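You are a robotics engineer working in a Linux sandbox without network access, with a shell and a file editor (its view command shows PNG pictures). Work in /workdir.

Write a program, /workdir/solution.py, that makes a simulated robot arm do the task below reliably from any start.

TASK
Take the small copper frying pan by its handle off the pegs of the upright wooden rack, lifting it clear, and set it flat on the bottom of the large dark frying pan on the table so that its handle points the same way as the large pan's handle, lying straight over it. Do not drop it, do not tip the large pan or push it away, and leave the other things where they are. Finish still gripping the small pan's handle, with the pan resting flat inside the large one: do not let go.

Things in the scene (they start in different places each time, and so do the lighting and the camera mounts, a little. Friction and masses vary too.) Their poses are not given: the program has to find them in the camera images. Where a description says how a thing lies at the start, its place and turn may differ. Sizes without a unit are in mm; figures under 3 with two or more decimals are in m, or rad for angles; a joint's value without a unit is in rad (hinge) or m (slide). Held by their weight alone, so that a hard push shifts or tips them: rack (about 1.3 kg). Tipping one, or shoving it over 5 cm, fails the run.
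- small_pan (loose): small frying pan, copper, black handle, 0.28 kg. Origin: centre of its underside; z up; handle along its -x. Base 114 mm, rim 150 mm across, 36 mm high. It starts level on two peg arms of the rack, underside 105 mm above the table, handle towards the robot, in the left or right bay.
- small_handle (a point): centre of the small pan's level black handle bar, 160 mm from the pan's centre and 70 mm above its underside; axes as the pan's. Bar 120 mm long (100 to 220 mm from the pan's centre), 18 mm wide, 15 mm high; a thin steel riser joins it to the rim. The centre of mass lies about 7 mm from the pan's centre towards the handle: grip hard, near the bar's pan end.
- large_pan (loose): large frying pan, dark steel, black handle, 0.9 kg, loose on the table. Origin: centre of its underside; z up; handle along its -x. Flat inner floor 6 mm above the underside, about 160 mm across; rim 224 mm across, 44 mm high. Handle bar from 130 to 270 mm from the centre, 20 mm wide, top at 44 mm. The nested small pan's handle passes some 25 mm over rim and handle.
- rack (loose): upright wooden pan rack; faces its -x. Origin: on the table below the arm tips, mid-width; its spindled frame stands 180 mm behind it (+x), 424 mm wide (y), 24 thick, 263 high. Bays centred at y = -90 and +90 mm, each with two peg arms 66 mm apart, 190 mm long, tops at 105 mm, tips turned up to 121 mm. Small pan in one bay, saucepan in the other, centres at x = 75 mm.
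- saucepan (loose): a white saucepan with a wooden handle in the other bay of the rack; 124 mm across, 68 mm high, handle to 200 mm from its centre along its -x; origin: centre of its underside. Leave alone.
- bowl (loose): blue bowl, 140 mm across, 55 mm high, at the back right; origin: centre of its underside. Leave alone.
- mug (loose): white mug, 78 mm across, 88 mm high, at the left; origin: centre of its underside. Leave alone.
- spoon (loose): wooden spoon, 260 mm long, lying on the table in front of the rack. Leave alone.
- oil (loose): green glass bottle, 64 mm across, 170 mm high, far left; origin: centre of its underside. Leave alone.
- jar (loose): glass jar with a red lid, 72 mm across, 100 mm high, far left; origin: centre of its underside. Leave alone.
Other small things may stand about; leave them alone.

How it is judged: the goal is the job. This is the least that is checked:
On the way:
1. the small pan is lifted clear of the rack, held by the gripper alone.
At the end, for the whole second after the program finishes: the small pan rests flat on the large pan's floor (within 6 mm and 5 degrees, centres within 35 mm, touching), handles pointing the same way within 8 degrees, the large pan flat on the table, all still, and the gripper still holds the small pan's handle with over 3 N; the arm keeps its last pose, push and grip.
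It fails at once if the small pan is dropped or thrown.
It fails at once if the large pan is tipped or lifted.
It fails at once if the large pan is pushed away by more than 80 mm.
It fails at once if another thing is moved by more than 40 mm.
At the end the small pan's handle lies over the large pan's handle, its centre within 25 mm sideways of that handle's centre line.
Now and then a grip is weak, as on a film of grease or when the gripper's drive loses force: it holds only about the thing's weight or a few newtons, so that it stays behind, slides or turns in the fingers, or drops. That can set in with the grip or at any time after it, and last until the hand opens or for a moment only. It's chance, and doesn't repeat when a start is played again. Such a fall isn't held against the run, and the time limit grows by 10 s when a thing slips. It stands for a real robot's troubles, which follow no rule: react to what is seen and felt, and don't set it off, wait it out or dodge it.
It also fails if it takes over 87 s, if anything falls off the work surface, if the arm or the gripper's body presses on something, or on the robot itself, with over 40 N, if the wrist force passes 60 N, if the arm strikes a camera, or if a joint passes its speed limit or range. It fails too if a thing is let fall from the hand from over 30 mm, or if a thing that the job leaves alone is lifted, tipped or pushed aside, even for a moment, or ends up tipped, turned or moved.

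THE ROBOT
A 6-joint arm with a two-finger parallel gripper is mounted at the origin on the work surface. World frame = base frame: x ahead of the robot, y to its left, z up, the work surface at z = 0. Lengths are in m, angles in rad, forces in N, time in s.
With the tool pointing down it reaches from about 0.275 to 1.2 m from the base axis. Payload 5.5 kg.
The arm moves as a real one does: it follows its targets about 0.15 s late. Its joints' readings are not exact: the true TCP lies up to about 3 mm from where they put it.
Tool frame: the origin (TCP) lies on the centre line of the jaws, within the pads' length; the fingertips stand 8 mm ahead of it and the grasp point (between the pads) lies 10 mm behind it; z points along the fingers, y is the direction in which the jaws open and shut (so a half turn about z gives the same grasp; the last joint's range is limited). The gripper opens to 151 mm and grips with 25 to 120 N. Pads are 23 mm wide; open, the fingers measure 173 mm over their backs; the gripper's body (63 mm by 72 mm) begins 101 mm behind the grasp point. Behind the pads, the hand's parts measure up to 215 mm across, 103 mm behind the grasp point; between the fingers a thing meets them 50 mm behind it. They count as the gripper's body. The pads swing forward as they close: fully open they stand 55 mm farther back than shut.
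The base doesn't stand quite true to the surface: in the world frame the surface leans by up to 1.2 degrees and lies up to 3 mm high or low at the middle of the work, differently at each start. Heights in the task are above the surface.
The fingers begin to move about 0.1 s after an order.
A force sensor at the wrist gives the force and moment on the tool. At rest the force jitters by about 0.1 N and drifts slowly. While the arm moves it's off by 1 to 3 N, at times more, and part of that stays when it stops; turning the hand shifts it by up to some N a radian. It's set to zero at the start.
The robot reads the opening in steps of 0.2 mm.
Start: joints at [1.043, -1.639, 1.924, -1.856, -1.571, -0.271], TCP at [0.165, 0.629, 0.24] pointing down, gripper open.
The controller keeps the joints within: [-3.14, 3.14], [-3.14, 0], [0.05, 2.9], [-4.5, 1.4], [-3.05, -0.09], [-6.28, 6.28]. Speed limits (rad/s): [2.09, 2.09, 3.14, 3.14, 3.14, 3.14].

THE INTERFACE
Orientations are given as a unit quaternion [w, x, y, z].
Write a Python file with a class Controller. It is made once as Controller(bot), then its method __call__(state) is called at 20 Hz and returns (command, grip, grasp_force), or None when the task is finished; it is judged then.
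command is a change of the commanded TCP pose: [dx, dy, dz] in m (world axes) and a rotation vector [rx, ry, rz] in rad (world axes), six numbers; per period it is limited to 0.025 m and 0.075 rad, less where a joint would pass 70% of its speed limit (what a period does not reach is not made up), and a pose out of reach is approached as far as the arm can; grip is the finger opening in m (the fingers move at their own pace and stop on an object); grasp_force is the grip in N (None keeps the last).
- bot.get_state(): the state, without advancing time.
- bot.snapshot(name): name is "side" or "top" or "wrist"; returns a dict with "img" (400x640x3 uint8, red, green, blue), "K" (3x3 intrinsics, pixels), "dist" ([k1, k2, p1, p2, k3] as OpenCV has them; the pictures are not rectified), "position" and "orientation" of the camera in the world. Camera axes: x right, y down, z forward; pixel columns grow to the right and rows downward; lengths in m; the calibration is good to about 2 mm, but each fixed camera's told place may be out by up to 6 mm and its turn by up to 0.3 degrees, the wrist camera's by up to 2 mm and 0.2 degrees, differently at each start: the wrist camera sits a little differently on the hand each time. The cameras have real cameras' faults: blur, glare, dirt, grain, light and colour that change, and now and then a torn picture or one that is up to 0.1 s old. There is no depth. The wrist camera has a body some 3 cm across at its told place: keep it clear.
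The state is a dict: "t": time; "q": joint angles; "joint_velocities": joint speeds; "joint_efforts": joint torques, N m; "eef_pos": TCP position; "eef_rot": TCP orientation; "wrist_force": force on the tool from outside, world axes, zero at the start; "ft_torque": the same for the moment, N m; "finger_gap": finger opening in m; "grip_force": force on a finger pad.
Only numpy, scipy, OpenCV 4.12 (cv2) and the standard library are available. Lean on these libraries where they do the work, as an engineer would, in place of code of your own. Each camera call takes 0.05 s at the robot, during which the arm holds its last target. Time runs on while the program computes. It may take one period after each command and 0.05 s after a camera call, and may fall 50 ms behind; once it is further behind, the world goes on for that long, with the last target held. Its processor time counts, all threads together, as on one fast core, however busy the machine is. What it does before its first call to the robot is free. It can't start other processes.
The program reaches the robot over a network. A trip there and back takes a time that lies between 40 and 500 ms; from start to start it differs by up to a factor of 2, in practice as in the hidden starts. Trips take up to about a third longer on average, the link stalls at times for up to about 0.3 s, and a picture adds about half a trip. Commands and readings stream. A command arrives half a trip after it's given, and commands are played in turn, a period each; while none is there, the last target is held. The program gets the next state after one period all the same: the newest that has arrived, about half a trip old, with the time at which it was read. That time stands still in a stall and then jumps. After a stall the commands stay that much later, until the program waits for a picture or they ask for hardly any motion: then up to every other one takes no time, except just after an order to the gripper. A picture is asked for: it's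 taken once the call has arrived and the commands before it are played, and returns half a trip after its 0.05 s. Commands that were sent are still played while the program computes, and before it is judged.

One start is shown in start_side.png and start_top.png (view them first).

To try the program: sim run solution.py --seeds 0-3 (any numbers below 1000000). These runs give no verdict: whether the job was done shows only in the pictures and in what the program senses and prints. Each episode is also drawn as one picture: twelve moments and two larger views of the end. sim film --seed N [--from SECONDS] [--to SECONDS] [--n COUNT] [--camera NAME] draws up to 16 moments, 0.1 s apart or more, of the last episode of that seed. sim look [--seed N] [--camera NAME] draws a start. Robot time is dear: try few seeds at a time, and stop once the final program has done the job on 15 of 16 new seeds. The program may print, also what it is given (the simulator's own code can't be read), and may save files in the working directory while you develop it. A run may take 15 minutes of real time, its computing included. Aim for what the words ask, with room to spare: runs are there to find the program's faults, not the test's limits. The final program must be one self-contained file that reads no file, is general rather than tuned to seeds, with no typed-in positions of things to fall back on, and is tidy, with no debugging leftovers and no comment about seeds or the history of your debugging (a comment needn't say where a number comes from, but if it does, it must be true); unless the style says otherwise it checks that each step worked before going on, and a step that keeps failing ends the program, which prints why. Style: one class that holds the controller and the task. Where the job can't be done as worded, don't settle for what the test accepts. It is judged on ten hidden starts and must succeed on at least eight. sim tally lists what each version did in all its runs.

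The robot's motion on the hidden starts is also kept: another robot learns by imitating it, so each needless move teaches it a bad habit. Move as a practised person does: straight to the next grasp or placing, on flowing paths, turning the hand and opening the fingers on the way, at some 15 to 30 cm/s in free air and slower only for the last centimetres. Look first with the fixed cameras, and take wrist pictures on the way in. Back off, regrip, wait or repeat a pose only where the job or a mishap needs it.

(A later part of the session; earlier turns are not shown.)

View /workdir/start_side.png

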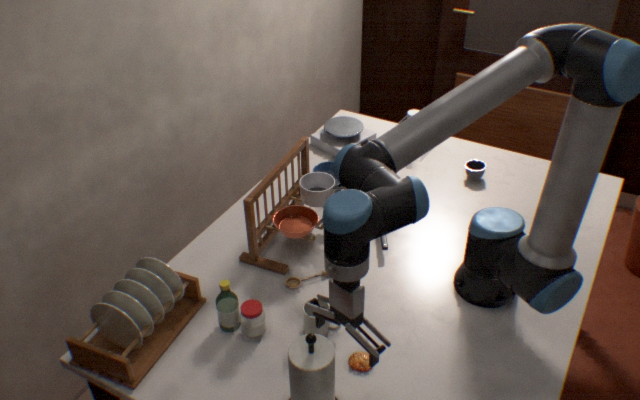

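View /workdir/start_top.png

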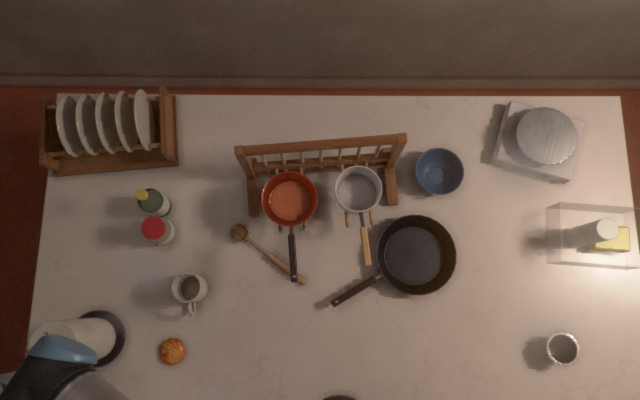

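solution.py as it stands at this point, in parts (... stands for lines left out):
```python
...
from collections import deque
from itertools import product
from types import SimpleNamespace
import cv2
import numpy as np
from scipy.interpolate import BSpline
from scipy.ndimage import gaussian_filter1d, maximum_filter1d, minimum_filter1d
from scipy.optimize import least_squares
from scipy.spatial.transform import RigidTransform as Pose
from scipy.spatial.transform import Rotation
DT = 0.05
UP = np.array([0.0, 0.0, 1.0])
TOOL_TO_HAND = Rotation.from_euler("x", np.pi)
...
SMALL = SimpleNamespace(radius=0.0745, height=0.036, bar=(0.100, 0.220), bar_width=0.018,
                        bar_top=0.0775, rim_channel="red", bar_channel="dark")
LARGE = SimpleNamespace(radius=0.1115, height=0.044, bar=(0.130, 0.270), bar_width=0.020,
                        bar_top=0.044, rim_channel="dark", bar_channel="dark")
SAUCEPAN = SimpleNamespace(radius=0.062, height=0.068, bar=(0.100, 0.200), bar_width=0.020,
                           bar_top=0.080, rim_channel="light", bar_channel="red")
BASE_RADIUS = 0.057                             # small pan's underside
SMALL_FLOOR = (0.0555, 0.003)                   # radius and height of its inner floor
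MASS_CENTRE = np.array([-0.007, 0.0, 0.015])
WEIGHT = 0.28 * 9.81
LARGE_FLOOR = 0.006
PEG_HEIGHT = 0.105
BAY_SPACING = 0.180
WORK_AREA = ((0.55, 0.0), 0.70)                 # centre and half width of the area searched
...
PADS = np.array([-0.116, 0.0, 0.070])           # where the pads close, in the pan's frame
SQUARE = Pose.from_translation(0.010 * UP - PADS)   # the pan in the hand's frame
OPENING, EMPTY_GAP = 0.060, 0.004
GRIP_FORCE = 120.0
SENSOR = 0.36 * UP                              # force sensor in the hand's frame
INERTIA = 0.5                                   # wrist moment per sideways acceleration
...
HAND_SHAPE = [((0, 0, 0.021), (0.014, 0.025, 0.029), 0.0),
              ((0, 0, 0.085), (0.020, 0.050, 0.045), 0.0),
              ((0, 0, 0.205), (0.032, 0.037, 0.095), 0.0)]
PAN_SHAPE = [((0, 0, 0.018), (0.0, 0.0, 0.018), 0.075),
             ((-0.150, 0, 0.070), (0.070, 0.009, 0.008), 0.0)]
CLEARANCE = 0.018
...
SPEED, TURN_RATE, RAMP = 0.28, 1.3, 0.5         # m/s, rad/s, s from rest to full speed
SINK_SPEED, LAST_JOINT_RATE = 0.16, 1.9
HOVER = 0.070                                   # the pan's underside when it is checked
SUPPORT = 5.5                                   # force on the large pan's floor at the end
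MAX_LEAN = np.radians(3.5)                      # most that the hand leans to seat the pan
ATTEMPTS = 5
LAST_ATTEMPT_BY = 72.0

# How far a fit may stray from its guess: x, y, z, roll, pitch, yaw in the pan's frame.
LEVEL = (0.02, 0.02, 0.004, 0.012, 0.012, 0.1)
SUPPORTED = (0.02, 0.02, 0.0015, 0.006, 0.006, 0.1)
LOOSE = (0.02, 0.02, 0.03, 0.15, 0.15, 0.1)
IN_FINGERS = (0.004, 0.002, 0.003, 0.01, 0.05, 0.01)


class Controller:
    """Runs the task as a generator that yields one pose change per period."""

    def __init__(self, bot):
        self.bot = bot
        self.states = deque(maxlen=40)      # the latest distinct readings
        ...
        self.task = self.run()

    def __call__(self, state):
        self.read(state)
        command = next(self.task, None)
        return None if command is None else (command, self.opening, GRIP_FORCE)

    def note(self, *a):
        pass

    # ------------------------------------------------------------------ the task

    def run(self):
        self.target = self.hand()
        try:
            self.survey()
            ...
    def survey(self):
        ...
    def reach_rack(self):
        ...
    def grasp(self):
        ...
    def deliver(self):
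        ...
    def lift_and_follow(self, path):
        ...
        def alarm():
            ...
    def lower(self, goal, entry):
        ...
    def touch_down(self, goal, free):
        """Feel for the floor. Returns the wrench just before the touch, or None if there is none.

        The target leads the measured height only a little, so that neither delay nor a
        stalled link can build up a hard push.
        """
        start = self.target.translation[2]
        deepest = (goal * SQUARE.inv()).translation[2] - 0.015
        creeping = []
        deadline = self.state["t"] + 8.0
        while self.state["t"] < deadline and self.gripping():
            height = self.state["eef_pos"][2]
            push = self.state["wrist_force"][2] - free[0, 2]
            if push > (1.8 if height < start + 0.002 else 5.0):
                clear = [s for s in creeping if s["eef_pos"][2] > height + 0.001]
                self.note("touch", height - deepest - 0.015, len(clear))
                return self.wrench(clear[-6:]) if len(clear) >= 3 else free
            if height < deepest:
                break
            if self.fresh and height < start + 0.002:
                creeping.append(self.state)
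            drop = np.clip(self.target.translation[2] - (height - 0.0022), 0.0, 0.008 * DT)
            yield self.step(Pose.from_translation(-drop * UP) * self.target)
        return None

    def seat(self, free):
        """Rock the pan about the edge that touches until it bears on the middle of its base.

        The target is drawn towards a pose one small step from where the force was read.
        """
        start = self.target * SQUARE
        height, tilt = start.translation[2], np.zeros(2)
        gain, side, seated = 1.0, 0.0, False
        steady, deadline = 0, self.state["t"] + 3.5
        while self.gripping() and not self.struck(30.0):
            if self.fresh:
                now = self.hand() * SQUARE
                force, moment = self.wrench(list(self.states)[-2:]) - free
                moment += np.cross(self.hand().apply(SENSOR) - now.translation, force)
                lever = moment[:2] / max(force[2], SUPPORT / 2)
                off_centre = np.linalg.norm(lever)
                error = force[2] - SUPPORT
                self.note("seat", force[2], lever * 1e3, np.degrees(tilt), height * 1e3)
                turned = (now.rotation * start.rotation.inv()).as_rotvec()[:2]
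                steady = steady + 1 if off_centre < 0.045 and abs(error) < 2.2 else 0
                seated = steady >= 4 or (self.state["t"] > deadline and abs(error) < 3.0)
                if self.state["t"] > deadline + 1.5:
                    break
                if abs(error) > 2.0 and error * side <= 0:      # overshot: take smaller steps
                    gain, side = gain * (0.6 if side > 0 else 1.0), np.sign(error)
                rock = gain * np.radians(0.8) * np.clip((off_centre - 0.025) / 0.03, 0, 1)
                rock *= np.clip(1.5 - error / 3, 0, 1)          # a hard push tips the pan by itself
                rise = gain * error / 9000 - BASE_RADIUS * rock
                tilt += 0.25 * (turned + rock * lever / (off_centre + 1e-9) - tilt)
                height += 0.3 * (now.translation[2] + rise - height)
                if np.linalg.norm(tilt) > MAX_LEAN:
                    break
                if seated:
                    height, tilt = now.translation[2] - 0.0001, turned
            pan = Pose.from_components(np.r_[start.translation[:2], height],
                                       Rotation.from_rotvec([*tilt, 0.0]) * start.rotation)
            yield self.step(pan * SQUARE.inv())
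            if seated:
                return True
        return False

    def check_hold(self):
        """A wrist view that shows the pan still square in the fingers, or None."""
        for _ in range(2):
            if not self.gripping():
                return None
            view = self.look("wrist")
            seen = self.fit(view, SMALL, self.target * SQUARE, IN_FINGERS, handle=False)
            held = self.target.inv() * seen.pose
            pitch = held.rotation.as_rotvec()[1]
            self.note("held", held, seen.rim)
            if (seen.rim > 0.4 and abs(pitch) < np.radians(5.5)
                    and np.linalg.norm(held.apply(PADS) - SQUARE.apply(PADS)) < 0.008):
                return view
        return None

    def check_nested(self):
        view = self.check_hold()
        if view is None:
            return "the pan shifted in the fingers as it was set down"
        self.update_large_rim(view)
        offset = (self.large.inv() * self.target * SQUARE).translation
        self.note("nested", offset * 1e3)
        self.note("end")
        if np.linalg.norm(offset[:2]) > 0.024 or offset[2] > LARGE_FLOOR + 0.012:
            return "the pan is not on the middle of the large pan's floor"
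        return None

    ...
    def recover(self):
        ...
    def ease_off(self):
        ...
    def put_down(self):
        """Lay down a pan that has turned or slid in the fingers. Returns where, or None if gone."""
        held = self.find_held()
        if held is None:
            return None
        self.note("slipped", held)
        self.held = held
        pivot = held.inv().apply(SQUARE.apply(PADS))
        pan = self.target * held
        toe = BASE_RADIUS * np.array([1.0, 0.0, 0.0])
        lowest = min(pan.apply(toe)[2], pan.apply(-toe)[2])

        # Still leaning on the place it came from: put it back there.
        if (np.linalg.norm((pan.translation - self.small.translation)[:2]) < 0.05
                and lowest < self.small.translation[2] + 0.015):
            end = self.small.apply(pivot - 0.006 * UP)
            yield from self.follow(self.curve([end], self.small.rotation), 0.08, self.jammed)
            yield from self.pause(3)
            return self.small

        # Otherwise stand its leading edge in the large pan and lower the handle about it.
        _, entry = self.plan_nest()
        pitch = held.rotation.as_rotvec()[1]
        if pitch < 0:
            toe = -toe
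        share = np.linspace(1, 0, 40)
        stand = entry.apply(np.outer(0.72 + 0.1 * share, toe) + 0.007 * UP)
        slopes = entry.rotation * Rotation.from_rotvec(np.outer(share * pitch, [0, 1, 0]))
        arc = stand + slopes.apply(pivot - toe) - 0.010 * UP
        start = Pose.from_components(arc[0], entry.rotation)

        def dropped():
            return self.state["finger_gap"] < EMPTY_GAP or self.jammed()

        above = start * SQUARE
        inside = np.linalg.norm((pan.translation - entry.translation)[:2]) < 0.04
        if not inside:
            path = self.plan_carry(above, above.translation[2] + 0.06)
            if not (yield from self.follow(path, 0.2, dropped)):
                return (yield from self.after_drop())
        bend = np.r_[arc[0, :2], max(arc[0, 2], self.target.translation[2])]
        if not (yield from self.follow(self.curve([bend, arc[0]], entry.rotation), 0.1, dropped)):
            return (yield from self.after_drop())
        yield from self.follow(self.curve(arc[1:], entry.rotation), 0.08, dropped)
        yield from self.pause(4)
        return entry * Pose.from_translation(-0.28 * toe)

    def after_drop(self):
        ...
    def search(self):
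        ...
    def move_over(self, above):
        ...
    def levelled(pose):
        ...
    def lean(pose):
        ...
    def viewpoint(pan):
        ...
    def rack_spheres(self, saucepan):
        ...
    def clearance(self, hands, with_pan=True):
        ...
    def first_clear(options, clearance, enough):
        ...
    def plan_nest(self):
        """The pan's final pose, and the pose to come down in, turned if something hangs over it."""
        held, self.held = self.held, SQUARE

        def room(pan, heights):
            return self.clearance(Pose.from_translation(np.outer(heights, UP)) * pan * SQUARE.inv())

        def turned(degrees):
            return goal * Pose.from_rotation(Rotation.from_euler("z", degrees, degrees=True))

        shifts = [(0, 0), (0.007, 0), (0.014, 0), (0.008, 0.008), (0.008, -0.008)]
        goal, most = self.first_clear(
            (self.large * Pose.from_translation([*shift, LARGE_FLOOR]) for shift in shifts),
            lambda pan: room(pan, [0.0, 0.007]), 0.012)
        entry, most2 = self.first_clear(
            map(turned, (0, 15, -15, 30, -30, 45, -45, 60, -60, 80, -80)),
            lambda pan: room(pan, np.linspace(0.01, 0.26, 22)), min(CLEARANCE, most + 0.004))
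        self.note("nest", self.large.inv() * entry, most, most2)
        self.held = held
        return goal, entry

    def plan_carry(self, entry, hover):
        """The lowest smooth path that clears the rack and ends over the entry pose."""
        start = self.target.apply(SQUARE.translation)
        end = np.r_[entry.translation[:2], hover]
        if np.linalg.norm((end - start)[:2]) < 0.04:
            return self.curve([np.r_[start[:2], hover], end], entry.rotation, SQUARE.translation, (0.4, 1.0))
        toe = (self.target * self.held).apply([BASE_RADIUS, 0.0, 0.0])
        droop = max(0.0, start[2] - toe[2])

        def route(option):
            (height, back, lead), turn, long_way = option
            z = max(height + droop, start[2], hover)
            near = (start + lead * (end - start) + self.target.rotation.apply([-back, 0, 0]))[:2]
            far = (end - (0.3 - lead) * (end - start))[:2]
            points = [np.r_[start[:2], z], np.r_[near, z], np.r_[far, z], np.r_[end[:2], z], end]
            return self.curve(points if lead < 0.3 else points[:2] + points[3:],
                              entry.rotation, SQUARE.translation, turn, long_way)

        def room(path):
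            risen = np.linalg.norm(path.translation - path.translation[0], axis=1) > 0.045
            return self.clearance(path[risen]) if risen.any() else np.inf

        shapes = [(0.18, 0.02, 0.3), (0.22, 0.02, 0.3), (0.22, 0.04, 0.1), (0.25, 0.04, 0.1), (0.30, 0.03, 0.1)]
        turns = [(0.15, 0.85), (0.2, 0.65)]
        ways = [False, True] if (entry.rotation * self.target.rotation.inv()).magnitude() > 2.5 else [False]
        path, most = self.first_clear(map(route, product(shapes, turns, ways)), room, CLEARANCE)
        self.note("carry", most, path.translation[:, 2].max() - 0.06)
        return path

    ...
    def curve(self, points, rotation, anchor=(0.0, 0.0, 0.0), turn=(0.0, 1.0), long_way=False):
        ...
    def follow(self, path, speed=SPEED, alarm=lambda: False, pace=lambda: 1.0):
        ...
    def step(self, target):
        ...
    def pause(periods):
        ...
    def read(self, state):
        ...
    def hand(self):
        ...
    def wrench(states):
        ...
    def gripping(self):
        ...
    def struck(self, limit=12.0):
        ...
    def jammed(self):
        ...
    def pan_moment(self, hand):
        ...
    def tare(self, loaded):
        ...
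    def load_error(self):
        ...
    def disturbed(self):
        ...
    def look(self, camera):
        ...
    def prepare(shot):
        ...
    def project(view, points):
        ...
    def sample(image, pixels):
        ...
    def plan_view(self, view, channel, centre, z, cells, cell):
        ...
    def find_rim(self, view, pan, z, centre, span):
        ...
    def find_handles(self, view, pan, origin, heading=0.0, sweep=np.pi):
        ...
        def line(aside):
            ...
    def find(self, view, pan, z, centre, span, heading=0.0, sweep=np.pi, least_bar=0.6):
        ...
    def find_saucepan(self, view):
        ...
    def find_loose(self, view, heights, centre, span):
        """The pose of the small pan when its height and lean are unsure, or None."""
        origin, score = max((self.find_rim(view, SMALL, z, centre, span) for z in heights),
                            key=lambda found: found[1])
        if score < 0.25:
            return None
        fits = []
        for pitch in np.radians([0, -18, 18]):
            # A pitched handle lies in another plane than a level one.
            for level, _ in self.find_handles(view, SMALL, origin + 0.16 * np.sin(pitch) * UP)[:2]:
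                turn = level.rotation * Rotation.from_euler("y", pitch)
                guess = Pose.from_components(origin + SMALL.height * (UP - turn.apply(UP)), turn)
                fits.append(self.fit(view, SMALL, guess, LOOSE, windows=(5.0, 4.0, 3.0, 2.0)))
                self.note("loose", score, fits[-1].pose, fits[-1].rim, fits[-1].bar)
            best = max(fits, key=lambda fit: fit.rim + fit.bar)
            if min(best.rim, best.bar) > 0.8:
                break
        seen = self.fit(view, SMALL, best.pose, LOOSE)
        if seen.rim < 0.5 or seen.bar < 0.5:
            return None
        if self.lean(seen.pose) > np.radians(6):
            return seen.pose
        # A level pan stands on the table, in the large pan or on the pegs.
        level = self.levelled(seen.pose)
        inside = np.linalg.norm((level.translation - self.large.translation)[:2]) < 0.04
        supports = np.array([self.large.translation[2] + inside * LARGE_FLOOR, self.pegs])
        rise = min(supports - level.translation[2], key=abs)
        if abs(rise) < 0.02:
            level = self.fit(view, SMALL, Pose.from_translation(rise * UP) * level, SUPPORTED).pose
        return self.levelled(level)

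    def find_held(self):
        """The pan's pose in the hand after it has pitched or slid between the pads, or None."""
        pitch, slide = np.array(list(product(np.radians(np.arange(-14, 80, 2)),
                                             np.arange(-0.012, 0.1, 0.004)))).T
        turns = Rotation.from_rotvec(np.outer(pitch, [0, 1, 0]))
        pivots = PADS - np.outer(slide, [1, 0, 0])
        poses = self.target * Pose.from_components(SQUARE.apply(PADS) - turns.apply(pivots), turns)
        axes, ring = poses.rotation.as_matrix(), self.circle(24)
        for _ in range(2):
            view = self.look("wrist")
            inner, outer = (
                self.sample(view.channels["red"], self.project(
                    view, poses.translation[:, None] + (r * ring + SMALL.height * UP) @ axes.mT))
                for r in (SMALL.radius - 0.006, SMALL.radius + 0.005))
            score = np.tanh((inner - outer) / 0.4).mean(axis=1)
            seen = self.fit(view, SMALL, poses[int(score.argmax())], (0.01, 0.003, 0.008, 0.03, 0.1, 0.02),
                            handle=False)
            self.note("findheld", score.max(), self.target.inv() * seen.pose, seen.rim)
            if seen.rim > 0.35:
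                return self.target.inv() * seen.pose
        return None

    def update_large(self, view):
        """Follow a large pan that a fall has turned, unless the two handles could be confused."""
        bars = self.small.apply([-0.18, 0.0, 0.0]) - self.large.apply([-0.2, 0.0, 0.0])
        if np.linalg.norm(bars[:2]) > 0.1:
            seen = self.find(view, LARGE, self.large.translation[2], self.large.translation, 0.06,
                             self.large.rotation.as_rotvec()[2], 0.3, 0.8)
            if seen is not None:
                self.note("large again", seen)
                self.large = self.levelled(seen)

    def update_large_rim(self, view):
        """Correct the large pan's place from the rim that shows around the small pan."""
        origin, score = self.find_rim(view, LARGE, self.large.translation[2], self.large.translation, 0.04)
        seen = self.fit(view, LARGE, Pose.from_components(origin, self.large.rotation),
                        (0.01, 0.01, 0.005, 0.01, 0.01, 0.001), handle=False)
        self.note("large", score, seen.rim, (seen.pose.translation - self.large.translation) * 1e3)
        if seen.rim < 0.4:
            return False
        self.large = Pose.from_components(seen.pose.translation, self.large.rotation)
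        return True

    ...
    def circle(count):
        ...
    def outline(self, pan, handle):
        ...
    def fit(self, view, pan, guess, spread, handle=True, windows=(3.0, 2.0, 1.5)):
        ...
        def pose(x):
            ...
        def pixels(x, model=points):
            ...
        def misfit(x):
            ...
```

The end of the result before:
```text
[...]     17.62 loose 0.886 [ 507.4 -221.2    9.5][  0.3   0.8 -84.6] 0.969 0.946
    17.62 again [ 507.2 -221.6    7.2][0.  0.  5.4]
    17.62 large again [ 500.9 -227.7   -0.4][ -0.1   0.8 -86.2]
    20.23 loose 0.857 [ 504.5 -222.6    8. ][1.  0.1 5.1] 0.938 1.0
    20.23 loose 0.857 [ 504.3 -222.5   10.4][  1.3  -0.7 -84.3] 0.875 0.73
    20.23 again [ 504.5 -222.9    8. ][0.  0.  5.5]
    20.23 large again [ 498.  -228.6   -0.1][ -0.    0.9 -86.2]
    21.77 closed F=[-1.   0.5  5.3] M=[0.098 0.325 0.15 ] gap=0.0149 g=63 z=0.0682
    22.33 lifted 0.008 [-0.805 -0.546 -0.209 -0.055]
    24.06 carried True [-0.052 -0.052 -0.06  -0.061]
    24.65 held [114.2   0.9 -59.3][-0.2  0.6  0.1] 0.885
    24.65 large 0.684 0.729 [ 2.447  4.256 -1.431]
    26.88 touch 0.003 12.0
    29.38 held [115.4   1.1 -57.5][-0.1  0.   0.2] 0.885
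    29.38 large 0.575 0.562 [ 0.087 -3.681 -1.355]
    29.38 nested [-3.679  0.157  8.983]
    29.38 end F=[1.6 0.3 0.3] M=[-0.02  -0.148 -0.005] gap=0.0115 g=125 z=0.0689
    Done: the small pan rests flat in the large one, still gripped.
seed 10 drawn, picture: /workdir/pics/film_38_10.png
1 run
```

```bash
cd /workdir; python3 - <<'E'
s=open('solution.py').read()
def rep(a,b,n=1):
    global s
    assert s.count(a)==n,(s.count(a),a); s=s.replace(a,b)
def between(a,b,new):
    global s
    i=s.index(a); j=s.index(b,i); s=s[:i]+new+s[j:]
rep("np.sin(pitch) * UP)[:2]:","np.sin(pitch) * UP):")
rep('''        fits = []
        for pitch in np.radians([0, -18, 18]):''','''
        def merit(fit):     # the large pan's handle is easily taken for the small one's
            return fit.rim + fit.bar - 0.25 * (self.handles_apart(fit.pose) < 0.06)

        fits = []
        for pitch in np.radians([0, -18, 18]):''')
rep("best = max(fits, key=lambda fit: fit.rim + fit.bar)","best = max(fits, key=merit)")
between("        rise = min(supports","    def find_held",'''        height = min(supports, key=lambda z: abs(z - seen.pose.translation[2]))
        if -0.02 < height - seen.pose.translation[2] < 0.04:
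            guess = Pose.from_components(np.r_[level.translation[:2], height], level.rotation)
            level = self.fit(view, SMALL, guess, SUPPORTED, windows=(4.0, 3.0, 2.0, 1.5)).pose
        return self.levelled(level)

    def handles_apart(self, small):
        return np.linalg.norm((small.apply([-0.18, 0.0, 0.0]) - self.large.apply([-0.2, 0.0, 0.0]))[:2])

''')
rep("supports = np.array([self.large.translation[2] + inside * LARGE_FLOOR, self.pegs])","supports = (self.large.translation[2] + inside * LARGE_FLOOR, self.pegs)")
rep('''        bars = self.small.apply([-0.18, 0.0, 0.0]) - self.large.apply([-0.2, 0.0, 0.0])
        if np.linalg.norm(bars[:2]) > 0.1:''','''        if self.handles_apart(self.small) > 0.1:''')
rep('''IN_FINGERS, handle=False)
''','''IN_FINGERS, handle=False)
            if seen.rim < 0.7:
                moved = self.fit(view, SMALL, seen.pose, SLIPPED, handle=False, windows=(5.0, 4.0, 3.0, 2.0))
                seen = moved if moved.rim > seen.rim + 0.2 else seen
''')
rep('''poses[int(score.argmax())], (0.01, 0.003, 0.008, 0.03, 0.1, 0.02),
                            handle=False)''','''poses[int(score.argmax())], SLIPPED, handle=False)''')
rep("IN_FINGERS = (0.004, 0.002, 0.003, 0.01, 0.05, 0.01)\n","IN_FINGERS = (0.004, 0.002, 0.003, 0.01, 0.05, 0.01)\nSLIPPED = (0.01, 0.003, 0.008, 0.03, 0.1, 0.02)\n")
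rep(".translation[2] - 0.015\n",".translation[2] - 0.010\n")
rep("height - deepest - 0.015","height - deepest - 0.010")
rep('''                seated = steady >= 4 or (self.state["t"] > deadline and abs(error) < 3.0)
''','''                roughly = off_centre < BASE_RADIUS and abs(error) < 3.0
                seated = steady >= 4 or (roughly and self.state["t"] > deadline)
''')
rep("deadline + 1.5:","deadline + 2.5:")
rep("offset[2] > LARGE_FLOOR + 0.012","not -0.009 < offset[2] - LARGE_FLOOR < 0.012")
rep('''        lowest = min(pan''','''        pitch = held.rotation.as_rotvec()[1]
        lowest = min(pan''')
rep('''        pitch = held.rotation.as_rotvec()[1]
        if pitch < 0:''','''        if pitch < 0:''')
rep("and lowest < self.small.translation[2] + 0.015):","and lowest < self.small.translation[2] + 0.015 and pitch < np.radians(22)):")
open('solution.py','w').write(s)
E
cat > t6.py <<'E'
import pickle,glob,numpy as np,re
from solution import *
np.set_printoptions(precision=1,suppress=True,linewidth=200,sign=' ')
c=Controller(None)
for f in sorted(glob.glob('data/r_*')):
    L=pickle.load(open(f,'rb')); end=Pose.from_matrix(L['shots'][-1][2])*SQUARE
    c.large=c.find(c.prepare(L['shots'][0][1]),LARGE,0,*WORK_AREA); c.pegs=.105
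    for t,g,l in L['notes']:
        if g in('again','found wrist'):
            s=[s for s in L['shots'] if abs(s[3]-t)<.9 and s[0]=='wrist'][-1]; v=c.prepare(s[1])
            p=c.find_loose(v,[.006],Pose.from_matrix(s[2]).translation,.3); print(l,'->',p.translation*1e3,p.rotation.as_euler('xyz',degrees=True))
n=0
for f in sorted(glob.glob('data/r_*')+glob.glob('old/r_*')):
    L=pickle.load(open(f,'rb'))
    for t,g,l in [x for x in L['notes'] if x[1]=='held']:
        s=min(L['shots'],key=lambda s:abs(s[3]+.45-t)); c.target=Pose.from_matrix(s[2]); c.gripping=lambda:True; c.look=lambda n:c.prepare(s[1]); o=[]; c.note=lambda tag,h,r:o.append((h.translation*1e3,np.degrees(h.rotation.as_rotvec()[1]).round(1),r.round(2))); n+=1
        if c.check_hold() is None and float(l.split()[-1])>.2: print(f,l,o[0])
print(n)
E
python3 t6.py
```

```text
14.03 found wrist [ 504.2 -221.3    5.7][  0.    0.  -84.2] -> [ 505.5 -224.5    1.6] [-2.5  6.   4.9]
17.62 again [ 507.2 -221.6    7.2][0.  0.  5.4] -> [ 507.3 -221.6    7.2] [ 0.   0.   5.4]
20.23 again [ 504.5 -222.9    8. ][0.  0.  5.5] -> [ 504.5 -222.9    7.3] [ 0.   0.   5.5]
15.11 found wrist [ 455.9 -103.4  -27.5][  0.    0.  -35.1] -> [458.4 -97.8  -1.2] [  0.    0.  -34.5]
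18.35 again [453.  -96.9 -22.1][  0.    0.  -35.2] -> [457.6 -96.8  -3. ] [  0.    0.  -34.3]
13.35 found wrist [ 562.6 -138.9    5.5][ 0.   0.  85.3] -> [ 562.8 -139.2    5.6] [  0.    0.   85.3]
16.18 again [ 560.6 -138.5    4.6][ 0.   0.  85.8] -> [ 560.7 -139.2    6.2] [  0.    0.   85.8]
data/r_1799219840632654596.pkl 23.87 held [117.    1.1 -52.6][-0.1 -2.9  0.1] 0.469 (array([119.3,   1.5, -43.5]), np.float64(-8.3), np.float64(0.77))
data/r_1799219840632654596.pkl 32.62 held [117.9   0.6 -53.5][-0.2 -2.3  0.1] 0.531 (array([119.9,   1. , -44.3]), np.float64(-6.3), np.float64(0.82))
old/r_1799219657924093870.pkl 21.21 held [109.5   0.  -68.5][-0.1  5.7  0. ] 0.708 (array([109.5,   0. , -68.5]), np.float64(5.7), np.float64(0.71))
old/r_1799219657924093870.pkl 21.67 held [109.8   0.1 -68.3][-0.1  5.7  0. ] 0.708 (array([109.8,   0.1, -68.3]), np.float64(5.7), np.float64(0.71))
53
```

```bash
cd /workdir; mv data/r_* old/; cp solution.py src.py; cat > strip.py <<'E'
import re
s=open('src.py').read()
s=s.replace("    def note(self, *a):\n        pass\n\n","")
s=re.sub(r'^ *self\.note\(.*\n','',s,flags=re.M).replace("entry, most2 =","entry, _ =").replace("path, most = self.first_clear(map(route","path, _ = self.first_clear(map(route").replace("origin, score = self.find_rim(view, LARGE","origin, _ = self.find_rim(view, LARGE")
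open('solution.py','w').write(s)
E
python3 strip.py; sed -n 1,560p solution.py; awk 'length>110' solution.py
```

```text
"""Take the small copper pan off the rack by its handle and nest it in the large pan.

The top camera finds the pans, the wrist camera refines each one on the way in, and the
wrist force sensor watches the load and seats the pan flat.

Poses are rigid transforms in the world frame. The hand's frame is the tool frame turned
z up, so that hand and pan have the same axes in a square grasp.
"""
from collections import deque
from itertools import product
from types import SimpleNamespace

import cv2
import numpy as np
from scipy.interpolate import BSpline
from scipy.ndimage import gaussian_filter1d, maximum_filter1d, minimum_filter1d
from scipy.optimize import least_squares
from scipy.spatial.transform import RigidTransform as Pose
from scipy.spatial.transform import Rotation

DT = 0.05
UP = np.array([0.0, 0.0, 1.0])
TOOL_TO_HAND = Rotation.from_euler("x", np.pi)

# Pans: rim radius and height, the handle's bar, and the image channels they stand out in.
SMALL = SimpleNamespace(radius=0.0745, height=0.036, bar=(0.100, 0.220), bar_width=0.018,
                        bar_top=0.0775, rim_channel="red", bar_channel="dark")
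LARGE = SimpleNamespace(radius=0.1115, height=0.044, bar=(0.130, 0.270), bar_width=0.020,
                        bar_top=0.044, rim_channel="dark", bar_channel="dark")
SAUCEPAN = SimpleNamespace(radius=0.062, height=0.068, bar=(0.100, 0.200), bar_width=0.020,
                           bar_top=0.080, rim_channel="light", bar_channel="red")
BASE_RADIUS = 0.057                             # small pan's underside
SMALL_FLOOR = (0.0555, 0.003)                   # radius and height of its inner floor
MASS_CENTRE = np.array([-0.007, 0.0, 0.015])
WEIGHT = 0.28 * 9.81
LARGE_FLOOR = 0.006
PEG_HEIGHT = 0.105
BAY_SPACING = 0.180
WORK_AREA = ((0.55, 0.0), 0.70)                 # centre and half width of the area searched

# The grasp.
PADS = np.array([-0.116, 0.0, 0.070])           # where the pads close, in the pan's frame
SQUARE = Pose.from_translation(0.010 * UP - PADS)   # the pan in the hand's frame
OPENING, EMPTY_GAP = 0.060, 0.004
GRIP_FORCE = 120.0
SENSOR = 0.36 * UP                              # force sensor in the hand's frame
INERTIA = 0.5                                   # wrist moment per sideways acceleration

# Boxes with rounded upright edges: centre, half sizes, radius.
HAND_SHAPE = [((0, 0, 0.021), (0.014, 0.025, 0.029), 0.0),
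              ((0, 0, 0.085), (0.020, 0.050, 0.045), 0.0),
              ((0, 0, 0.205), (0.032, 0.037, 0.095), 0.0)]
PAN_SHAPE = [((0, 0, 0.018), (0.0, 0.0, 0.018), 0.075),
             ((-0.150, 0, 0.070), (0.070, 0.009, 0.008), 0.0)]
CLEARANCE = 0.018

# Motion.
SPEED, TURN_RATE, RAMP = 0.28, 1.3, 0.5         # m/s, rad/s, s from rest to full speed
SINK_SPEED, LAST_JOINT_RATE = 0.16, 1.9
HOVER = 0.070                                   # the pan's underside when it is checked
SUPPORT = 5.5                                   # force on the large pan's floor at the end
MAX_LEAN = np.radians(3.5)                      # most that the hand leans to seat the pan
ATTEMPTS = 5
LAST_ATTEMPT_BY = 72.0

# How far a fit may stray from its guess: x, y, z, roll, pitch, yaw in the pan's frame.
LEVEL = (0.02, 0.02, 0.004, 0.012, 0.012, 0.1)
SUPPORTED = (0.02, 0.02, 0.0015, 0.006, 0.006, 0.1)
LOOSE = (0.02, 0.02, 0.03, 0.15, 0.15, 0.1)
IN_FINGERS = (0.004, 0.002, 0.003, 0.01, 0.05, 0.01)
SLIPPED = (0.01, 0.003, 0.008, 0.03, 0.1, 0.02)


class Controller:
    """Runs the task as a generator that yields one pose change per period."""

    def __init__(self, bot):
        self.bot = bot
        self.states = deque(maxlen=40)      # the latest distinct readings
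        self.loads = deque(maxlen=4)        # the latest values of load_error()
        self.target = None                  # commanded pose of the hand
        self.opening = 0.151
        self.small = self.large = None      # where the pans were last seen at rest
        self.saucepan = self.obstacles = self.pegs = None
        self.held = SQUARE                  # the small pan in the hand's frame
        self.load_zero = 0.0
        self.state, self.fresh = None, False
        self.task = self.run()

    def __call__(self, state):
        self.read(state)
        command = next(self.task, None)
        return None if command is None else (command, self.opening, GRIP_FORCE)

    # ------------------------------------------------------------------ the task

    def run(self):
        self.target = self.hand()
        try:
            self.survey()
            yield from self.reach_rack()
            for _ in range(ATTEMPTS):
                trouble = (yield from self.grasp()) or (yield from self.deliver())
                if not trouble:
                    print("Done: the small pan rests flat in the large one, still gripped.")
                    return
                if self.state["t"] > LAST_ATTEMPT_BY:
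                    break
                print(f"Recovering: {trouble}.")
                yield from self.recover()
            raise RuntimeError(f"out of attempts, {trouble}")
        except RuntimeError as reason:
            print(f"Stopped: {reason}.")

    def survey(self):
        """Find both pans and the saucepan with the top camera."""
        for _ in range(4):
            view = self.look("top")
            self.small = self.find(view, SMALL, PEG_HEIGHT, *WORK_AREA, sweep=0.6, least_bar=0.3)
            self.large = self.find(view, LARGE, 0.0, *WORK_AREA, least_bar=0.5)
            if self.small is not None and self.large is not None:
                self.saucepan = self.find_saucepan(view)
                if self.saucepan is not None:
                    return
        raise RuntimeError("the top camera does not show the three pans")

    def reach_rack(self):
        """Go to above the handle, and correct the survey with a wrist picture."""
        above = self.viewpoint(self.small)
        # Leave backwards and upwards, and only then narrow the fingers, which swing
        # down as they close: tall things may stand just in front of the hand.
        start = self.target.translation
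        away = self.target.apply([-0.16, 0.0, 0.05])
        path = self.curve([away, above.translation + 0.04 * UP, above.translation], above.rotation)
        for command in self.follow(path):
            if np.linalg.norm(self.target.translation - start) > 0.2:
                self.opening = OPENING
            yield command
        self.opening = OPENING
        yield from self.pause(4)
        for least_bar in (0.7, 0.6, 0.5, 0.4):
            seen = self.find(self.look("wrist"), SMALL, PEG_HEIGHT, self.small.translation, 0.03,
                             self.small.rotation.as_rotvec()[2], 0.3, least_bar)
            if seen is not None:
                break
        else:
            raise RuntimeError("the wrist camera does not show the small pan on the rack")
        shift = Pose.from_translation((seen.translation - self.small.translation) * [1, 1, 0])
        self.small = self.levelled(seen)
        self.pegs = self.small.translation[2]
        self.large = shift * self.levelled(self.large)
        self.obstacles = self.rack_spheres(shift * self.saucepan)

    def grasp(self):
        """Close on the handle. Like the steps after it, returns what went wrong, if anything."""
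        self.held = SQUARE
        self.tare(loaded=False)
        grip = self.small * SQUARE.inv()
        path = self.curve([grip.apply(0.035 * UP), grip.translation], grip.rotation)
        if not (yield from self.follow(path, 0.15, self.struck)):
            return "the hand met something on its way to the handle"
        self.opening = 0.0
        deadline = self.state["t"] + 1.6
        while not self.gripping():
            if self.state["t"] > deadline:
                return "the fingers did not get a firm grip"
            yield from self.pause(1)
        return None

    def deliver(self):
        """Carry the pan to the large one, seat it there and check the result."""
        lifted = False
        for _ in range(4):
            goal, entry = self.plan_nest()
            path = self.plan_carry(entry, HOVER)
            if not lifted:
                arrived = yield from self.lift_and_follow(path)
                if arrived is None:
                    return "the pan did not come up with the hand"
                lifted = True
            else:
                arrived = yield from self.follow(path, alarm=self.disturbed)
            yield from self.pause(4) if arrived else self.ease_off()
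            view = self.check_hold()
            if view is None:
                return "the pan slipped in the fingers"
            self.tare(loaded=True)
            if arrived:
                break
        else:
            return "the carry keeps being disturbed"

        self.update_large_rim(view)
        goal, entry = self.plan_nest()
        free = self.wrench([self.state])
        if not (yield from self.lower(goal, entry)):
            return "the pan slipped or touched on its way down"
        free = yield from self.touch_down(goal, free)
        if free is None or not (yield from self.seat(free)):
            return "the pan did not come to rest flat on the floor"
        return self.check_nested()

    def lift_and_follow(self, path):
        """Creep up until the hand carries the pan, then go on. None if it never does."""
        start = self.target.translation[2]
        carrying = weighed = False

        def alarm():
            nonlocal carrying, weighed
            if carrying:
                if not weighed and len(self.loads) == self.loads.maxlen:
                    weighed = True
                    self.load_zero += np.clip(self.loads[-1], -0.12, 0.12)
                    if self.loads[-1] > -0.16:
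                        self.loads.clear()
                return self.disturbed()
            rise = self.state["eef_pos"][2] - start
            if rise > 0.004 and self.gripping() and self.loads[-1] > -0.16:
                carrying = True
                self.loads.clear()
            return not carrying and (rise > 0.018 or self.struck() or not self.gripping())

        arrived = yield from self.follow(path, alarm=alarm, pace=lambda: 1.0 if carrying else 0.2)
        return arrived if carrying else None

    def lower(self, goal, entry):
        """Bring the pan down to just over the floor, swinging in at the end if need be."""
        stops = [goal] if entry.rotation.approx_equal(goal.rotation) else [entry, goal]
        for stop in stops:
            hand = stop * SQUARE.inv()
            end = stop.translation + 0.0065 * UP
            bend = np.r_[end[:2], (self.target.apply(SQUARE.translation)[2] + end[2]) / 2]
            path = self.curve([bend, end], hand.rotation, SQUARE.translation)
            if not (yield from self.follow(path, 0.12, self.disturbed)):
                return False
        return True

    def touch_down(self, goal, free):
        """Feel for the floor. Returns the wrench just before the touch, or None if there is none.

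        The target leads the measured height only a little, so that neither delay nor a
        stalled link can build up a hard push.
        """
        start = self.target.translation[2]
        deepest = (goal * SQUARE.inv()).translation[2] - 0.010
        creeping = []
        deadline = self.state["t"] + 8.0
        while self.state["t"] < deadline and self.gripping():
            height = self.state["eef_pos"][2]
            push = self.state["wrist_force"][2] - free[0, 2]
            if push > (1.8 if height < start + 0.002 else 5.0):
                clear = [s for s in creeping if s["eef_pos"][2] > height + 0.001]
                return self.wrench(clear[-6:]) if len(clear) >= 3 else free
            if height < deepest:
                break
            if self.fresh and height < start + 0.002:
                creeping.append(self.state)
            drop = np.clip(self.target.translation[2] - (height - 0.0022), 0.0, 0.008 * DT)
            yield self.step(Pose.from_translation(-drop * UP) * self.target)
        return None

    def seat(self, free):
        """Rock the pan about the edge that touches until it bears on the middle of its base.

        The target is drawn towards a pose one small step from where the force was read.
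        """
        start = self.target * SQUARE
        height, tilt = start.translation[2], np.zeros(2)
        gain, side, seated = 1.0, 0.0, False
        steady, deadline = 0, self.state["t"] + 3.5
        while self.gripping() and not self.struck(30.0):
            if self.fresh:
                now = self.hand() * SQUARE
                force, moment = self.wrench(list(self.states)[-2:]) - free
                moment += np.cross(self.hand().apply(SENSOR) - now.translation, force)
                lever = moment[:2] / max(force[2], SUPPORT / 2)
                off_centre = np.linalg.norm(lever)
                error = force[2] - SUPPORT
                turned = (now.rotation * start.rotation.inv()).as_rotvec()[:2]
                steady = steady + 1 if off_centre < 0.045 and abs(error) < 2.2 else 0
                roughly = off_centre < BASE_RADIUS and abs(error) < 3.0
                seated = steady >= 4 or (roughly and self.state["t"] > deadline)
                if self.state["t"] > deadline + 2.5:
                    break
                if abs(error) > 2.0 and error * side <= 0:      # overshot: take smaller steps
                    gain, side = gain * (0.6 if side > 0 else 1.0), np.sign(error)
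                rock = gain * np.radians(0.8) * np.clip((off_centre - 0.025) / 0.03, 0, 1)
                rock *= np.clip(1.5 - error / 3, 0, 1)          # a hard push tips the pan by itself
                rise = gain * error / 9000 - BASE_RADIUS * rock
                tilt += 0.25 * (turned + rock * lever / (off_centre + 1e-9) - tilt)
                height += 0.3 * (now.translation[2] + rise - height)
                if np.linalg.norm(tilt) > MAX_LEAN:
                    break
                if seated:
                    height, tilt = now.translation[2] - 0.0001, turned
            pan = Pose.from_components(np.r_[start.translation[:2], height],
                                       Rotation.from_rotvec([*tilt, 0.0]) * start.rotation)
            yield self.step(pan * SQUARE.inv())
            if seated:
                return True
        return False

    def check_hold(self):
        """A wrist view that shows the pan still square in the fingers, or None."""
        for _ in range(2):
            if not self.gripping():
                return None
            view = self.look("wrist")
            seen = self.fit(view, SMALL, self.target * SQUARE, IN_FINGERS, handle=False)
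            if seen.rim < 0.7:
                moved = self.fit(view, SMALL, seen.pose, SLIPPED, handle=False, windows=(5.0, 4.0, 3.0, 2.0))
                seen = moved if moved.rim > seen.rim + 0.2 else seen
            held = self.target.inv() * seen.pose
            pitch = held.rotation.as_rotvec()[1]
            if (seen.rim > 0.4 and abs(pitch) < np.radians(5.5)
                    and np.linalg.norm(held.apply(PADS) - SQUARE.apply(PADS)) < 0.008):
                return view
        return None

    def check_nested(self):
        view = self.check_hold()
        if view is None:
            return "the pan shifted in the fingers as it was set down"
        self.update_large_rim(view)
        offset = (self.large.inv() * self.target * SQUARE).translation
        if np.linalg.norm(offset[:2]) > 0.024 or not -0.009 < offset[2] - LARGE_FLOOR < 0.012:
            return "the pan is not on the middle of the large pan's floor"
        return None

    # ------------------------------------------------------------------ recovery

    def recover(self):
        """Put the pan down if it is still in the fingers, let go, and find it again."""
        yield from self.ease_off()
        expected = None
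        if self.opening > 0:
            expected = self.small
        elif self.state["finger_gap"] > EMPTY_GAP:
            expected = yield from self.put_down()
        if expected is None:
            expected = yield from self.search()
        self.opening = OPENING
        deadline = self.state["t"] + 2.0
        while self.state["finger_gap"] < 0.03 and self.state["t"] < deadline:
            yield from self.pause(1)

        for _ in range(3):
            yield from self.move_over(self.viewpoint(expected))
            yield from self.pause(4)
            view = self.look("wrist")
            seen = self.find_loose(view, [expected.translation[2]], expected.translation, 0.06)
            if seen is None:
                expected = yield from self.search()
                continue
            if self.lean(seen) > np.radians(40):
                raise RuntimeError("the small pan lies too steeply to be taken by its handle")
            self.small = seen
            self.update_large(view)
            if (self.viewpoint(self.small).inv() * self.target).rotation.magnitude() < 0.3:
                return
            expected = self.small
        raise RuntimeError("the small pan cannot be made out from above")

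    def ease_off(self):
        """Let the hand come to rest, and give way to whatever presses on it."""
        for _ in range(4):
            deadline = self.state["t"] + 0.8
            while (np.linalg.norm(self.state["eef_pos"] - self.target.translation) > 0.001
                   and self.state["t"] < deadline and not self.jammed()):
                yield from self.pause(1)
            if not self.struck():
                return
            push = np.array(self.state["wrist_force"])
            clear = self.state["eef_pos"] + 0.015 * push / np.linalg.norm(push)
            yield from self.follow(self.curve([clear], self.target.rotation), 0.12)
            yield from self.pause(10)

    def put_down(self):
        """Lay down a pan that has turned or slid in the fingers. Returns where, or None if gone."""
        held = self.find_held()
        if held is None:
            return None
        self.held = held
        pivot = held.inv().apply(SQUARE.apply(PADS))
        pan = self.target * held
        toe = BASE_RADIUS * np.array([1.0, 0.0, 0.0])
        pitch = held.rotation.as_rotvec()[1]
        lowest = min(pan.apply(toe)[2], pan.apply(-toe)[2])

        # Still leaning on the place it came from: put it back there.
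        if (np.linalg.norm((pan.translation - self.small.translation)[:2]) < 0.05
                and lowest < self.small.translation[2] + 0.015 and pitch < np.radians(22)):
            end = self.small.apply(pivot - 0.006 * UP)
            yield from self.follow(self.curve([end], self.small.rotation), 0.08, self.jammed)
            yield from self.pause(3)
            return self.small

        # Otherwise stand its leading edge in the large pan and lower the handle about it.
        _, entry = self.plan_nest()
        if pitch < 0:
            toe = -toe
        share = np.linspace(1, 0, 40)
        stand = entry.apply(np.outer(0.72 + 0.1 * share, toe) + 0.007 * UP)
        slopes = entry.rotation * Rotation.from_rotvec(np.outer(share * pitch, [0, 1, 0]))
        arc = stand + slopes.apply(pivot - toe) - 0.010 * UP
        start = Pose.from_components(arc[0], entry.rotation)

        def dropped():
            return self.state["finger_gap"] < EMPTY_GAP or self.jammed()

        above = start * SQUARE
        inside = np.linalg.norm((pan.translation - entry.translation)[:2]) < 0.04
        if not inside:
            path = self.plan_carry(above, above.translation[2] + 0.06)
            if not (yield from self.follow(path, 0.2, dropped)):
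                return (yield from self.after_drop())
        bend = np.r_[arc[0, :2], max(arc[0, 2], self.target.translation[2])]
        if not (yield from self.follow(self.curve([bend, arc[0]], entry.rotation), 0.1, dropped)):
            return (yield from self.after_drop())
        yield from self.follow(self.curve(arc[1:], entry.rotation), 0.08, dropped)
        yield from self.pause(4)
        return entry * Pose.from_translation(-0.28 * toe)

    def after_drop(self):
        yield from self.pause(8)
        if self.state["finger_gap"] > EMPTY_GAP:
            raise RuntimeError("the slipped pan is caught on something")

    def search(self):
        """Look for a pan that has left the fingers, from higher up if it is hidden."""
        for shift in ((0.0, 0.0, 0.0), (-0.06, 0.0, 0.10), (0.0, 0.15, 0.05)):
            if any(shift):
                yield from self.follow(self.curve([self.target.apply(shift)], self.target.rotation))
            yield from self.pause(4)
            for camera in ("wrist", "top"):
                seen = self.find_loose(self.look(camera), (0.005, 0.05, self.pegs), self.target.translation, 0.4)
                if seen is not None:
                    return seen
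        raise RuntimeError("the small pan is not to be seen lying open side up")

    def move_over(self, above):
        """Take the empty hand up, across and down to a viewpoint."""
        here, there = self.target.translation, above.translation
        for height in (0.0, 0.20, 0.26, 0.32, 0.38):
            z = max(height, here[2], there[2])
            path = self.curve([np.r_[here[:2], z], np.r_[there[:2], z], there], above.rotation,
                              turn=(0.2, 0.95))
            if self.clearance(path[20:], with_pan=False) > CLEARANCE:
                break
        if not (yield from self.follow(path, alarm=self.jammed)):
            raise RuntimeError("the hand met something on its way to the small pan")

    # ------------------------------------------------------------------ planning

    @staticmethod
    def levelled(pose):
        """A pan's pose turned level about the place where it is gripped."""
        x = pose.rotation.apply([1.0, 0.0, 0.0])
        turn = Rotation.from_euler("z", np.arctan2(x[1], x[0]))
        return Pose.from_components(pose.apply(PADS) - turn.apply(PADS), turn)

    @staticmethod
    def lean(pose):
        return np.arccos(min(1.0, pose.rotation.apply(UP)[2]))

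    @staticmethod
    def viewpoint(pan):
        """The hand's pose from which the wrist camera sees the whole of the small pan."""
        return pan * SQUARE.inv() * Pose.from_translation([0.012, 0.0, 0.075])

    def rack_spheres(self, saucepan):
        """The rack and the saucepan as rows of x, y, z, radius."""
        left, right = sorted((self.small.translation, saucepan.translation), key=lambda p: -p[1])
        across = left - right
        bays = Pose.from_components((left + right) / 2 * [1, 1, 0],
                                    Rotation.from_euler("z", np.arctan2(-across[0], across[1])))
        pegs = (-0.123, -0.057, 0.057, 0.123)
        ring = 0.057 * np.exp(2j * np.pi * np.arange(18) / 18)
        parts = [(bays, product(np.linspace(-0.075, 0.1, 9), pegs, [0.099]), 0.006),
                 (bays, product([-0.075], pegs, [0.115]), 0.006),
                 (bays, product([0.105], np.linspace(-0.2, 0.2, 15), np.linspace(0.05, 0.25, 7)), 0.013),
                 (saucepan, [(p.real, p.imag, z) for p in ring for z in (0.01, 0.035, 0.063)], 0.005),
                 (saucepan, product(np.linspace(-0.19, -0.07, 11), [0.0], [0.073]), 0.011)]
        return np.vstack([np.insert(frame.apply(list(points)), 3, radius, axis=1)
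                          for frame, points, radius in parts])

    def clearance(self, hands, with_pan=True):
        """The least distance from the rack and saucepan over some poses of the hand."""
        hands = hands[::max(1, len(hands) // 40)]
        bodies = [(hands, HAND_SHAPE)] + [(hands * self.held, PAN_SHAPE)] * with_pan
        least = np.inf
        for frames, shape in bodies:
            local = (self.obstacles[:, :3] - frames.translation[:, None]) @ frames.rotation.as_matrix()
            for centre, half, radius in shape:
                out = np.maximum(np.abs(local - centre) - half, 0)
                sideways = np.maximum(np.hypot(out[..., 0], out[..., 1]) - radius, 0)
                least = min(least, (np.hypot(sideways, out[..., 2]) - self.obstacles[:, 3]).min())
        return least

    @staticmethod
    def first_clear(options, clearance, enough):
        """The first option with enough room, or else the one with the most."""
        best, most = None, -np.inf
        for option in options:
            room = clearance(option)
            if room > most:
                best, most = option, room
            if room >= enough:
                break
        if most < 0.0:
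            raise RuntimeError("the rack or the saucepan leaves no room to nest the pan")
        return best, most

    def plan_nest(self):
        """The pan's final pose, and the pose to come down in, turned if something hangs over it."""
        held, self.held = self.held, SQUARE

        def room(pan, heights):
            return self.clearance(Pose.from_translation(np.outer(heights, UP)) * pan * SQUARE.inv())

        def turned(degrees):
            return goal * Pose.from_rotation(Rotation.from_euler("z", degrees, degrees=True))

        shifts = [(0, 0), (0.007, 0), (0.014, 0), (0.008, 0.008), (0.008, -0.008)]
        goal, most = self.first_clear(
            (self.large * Pose.from_translation([*shift, LARGE_FLOOR]) for shift in shifts),
            lambda pan: room(pan, [0.0, 0.007]), 0.012)
        entry, _ = self.first_clear(
            map(turned, (0, 15, -15, 30, -30, 45, -45, 60, -60, 80, -80)),
            lambda pan: room(pan, np.linspace(0.01, 0.26, 22)), min(CLEARANCE, most + 0.004))
        self.held = held
        return goal, entry

    def plan_carry(self, entry, hover):
        """The lowest smooth path that clears the rack and ends over the entry pose."""
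        start = self.target.apply(SQUARE.translation)
        end = np.r_[entry.translation[:2], hover]
        if np.linalg.norm((end - start)[:2]) < 0.04:
            return self.curve([np.r_[start[:2], hover], end], entry.rotation, SQUARE.translation, (0.4, 1.0))
        toe = (self.target * self.held).apply([BASE_RADIUS, 0.0, 0.0])
        droop = max(0.0, start[2] - toe[2])

        def route(option):
            (height, back, lead), turn, long_way = option
            z = max(height + droop, start[2], hover)
            near = (start + lead * (end - start) + self.target.rotation.apply([-back, 0, 0]))[:2]
            far = (end - (0.3 - lead) * (end - start))[:2]
            points = [np.r_[start[:2], z], np.r_[near, z], np.r_[far, z], np.r_[end[:2], z], end]
            return self.curve(points if lead < 0.3 else points[:2] + points[3:],
                              entry.rotation, SQUARE.translation, turn, long_way)

        def room(path):
            risen = np.linalg.norm(path.translation - path.translation[0], axis=1) > 0.045
            return self.clearance(path[risen]) if risen.any() else np.inf

        shapes = [(0.18, 0.02, 0.3), (0.22, 0.02, 0.3), (0.22, 0.04, 0.1), (0.25, 0.04, 0.1), (0.30, 0.03, 0.1)]
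        turns = [(0.15, 0.85), (0.2, 0.65)]
        ways = [False, True] if (entry.rotation * self.target.rotation.inv()).magnitude() > 2.5 else [False]
        path, _ = self.first_clear(map(route, product(shapes, turns, ways)), room, CLEARANCE)
        return path
                seen = self.find_loose(self.look(camera), (0.005, 0.05, self.pegs), self.target.translation, 0.4)
        shapes = [(0.18, 0.02, 0.3), (0.22, 0.02, 0.3), (0.22, 0.04, 0.1), (0.25, 0.04, 0.1), (0.30, 0.03, 0.1)]
```

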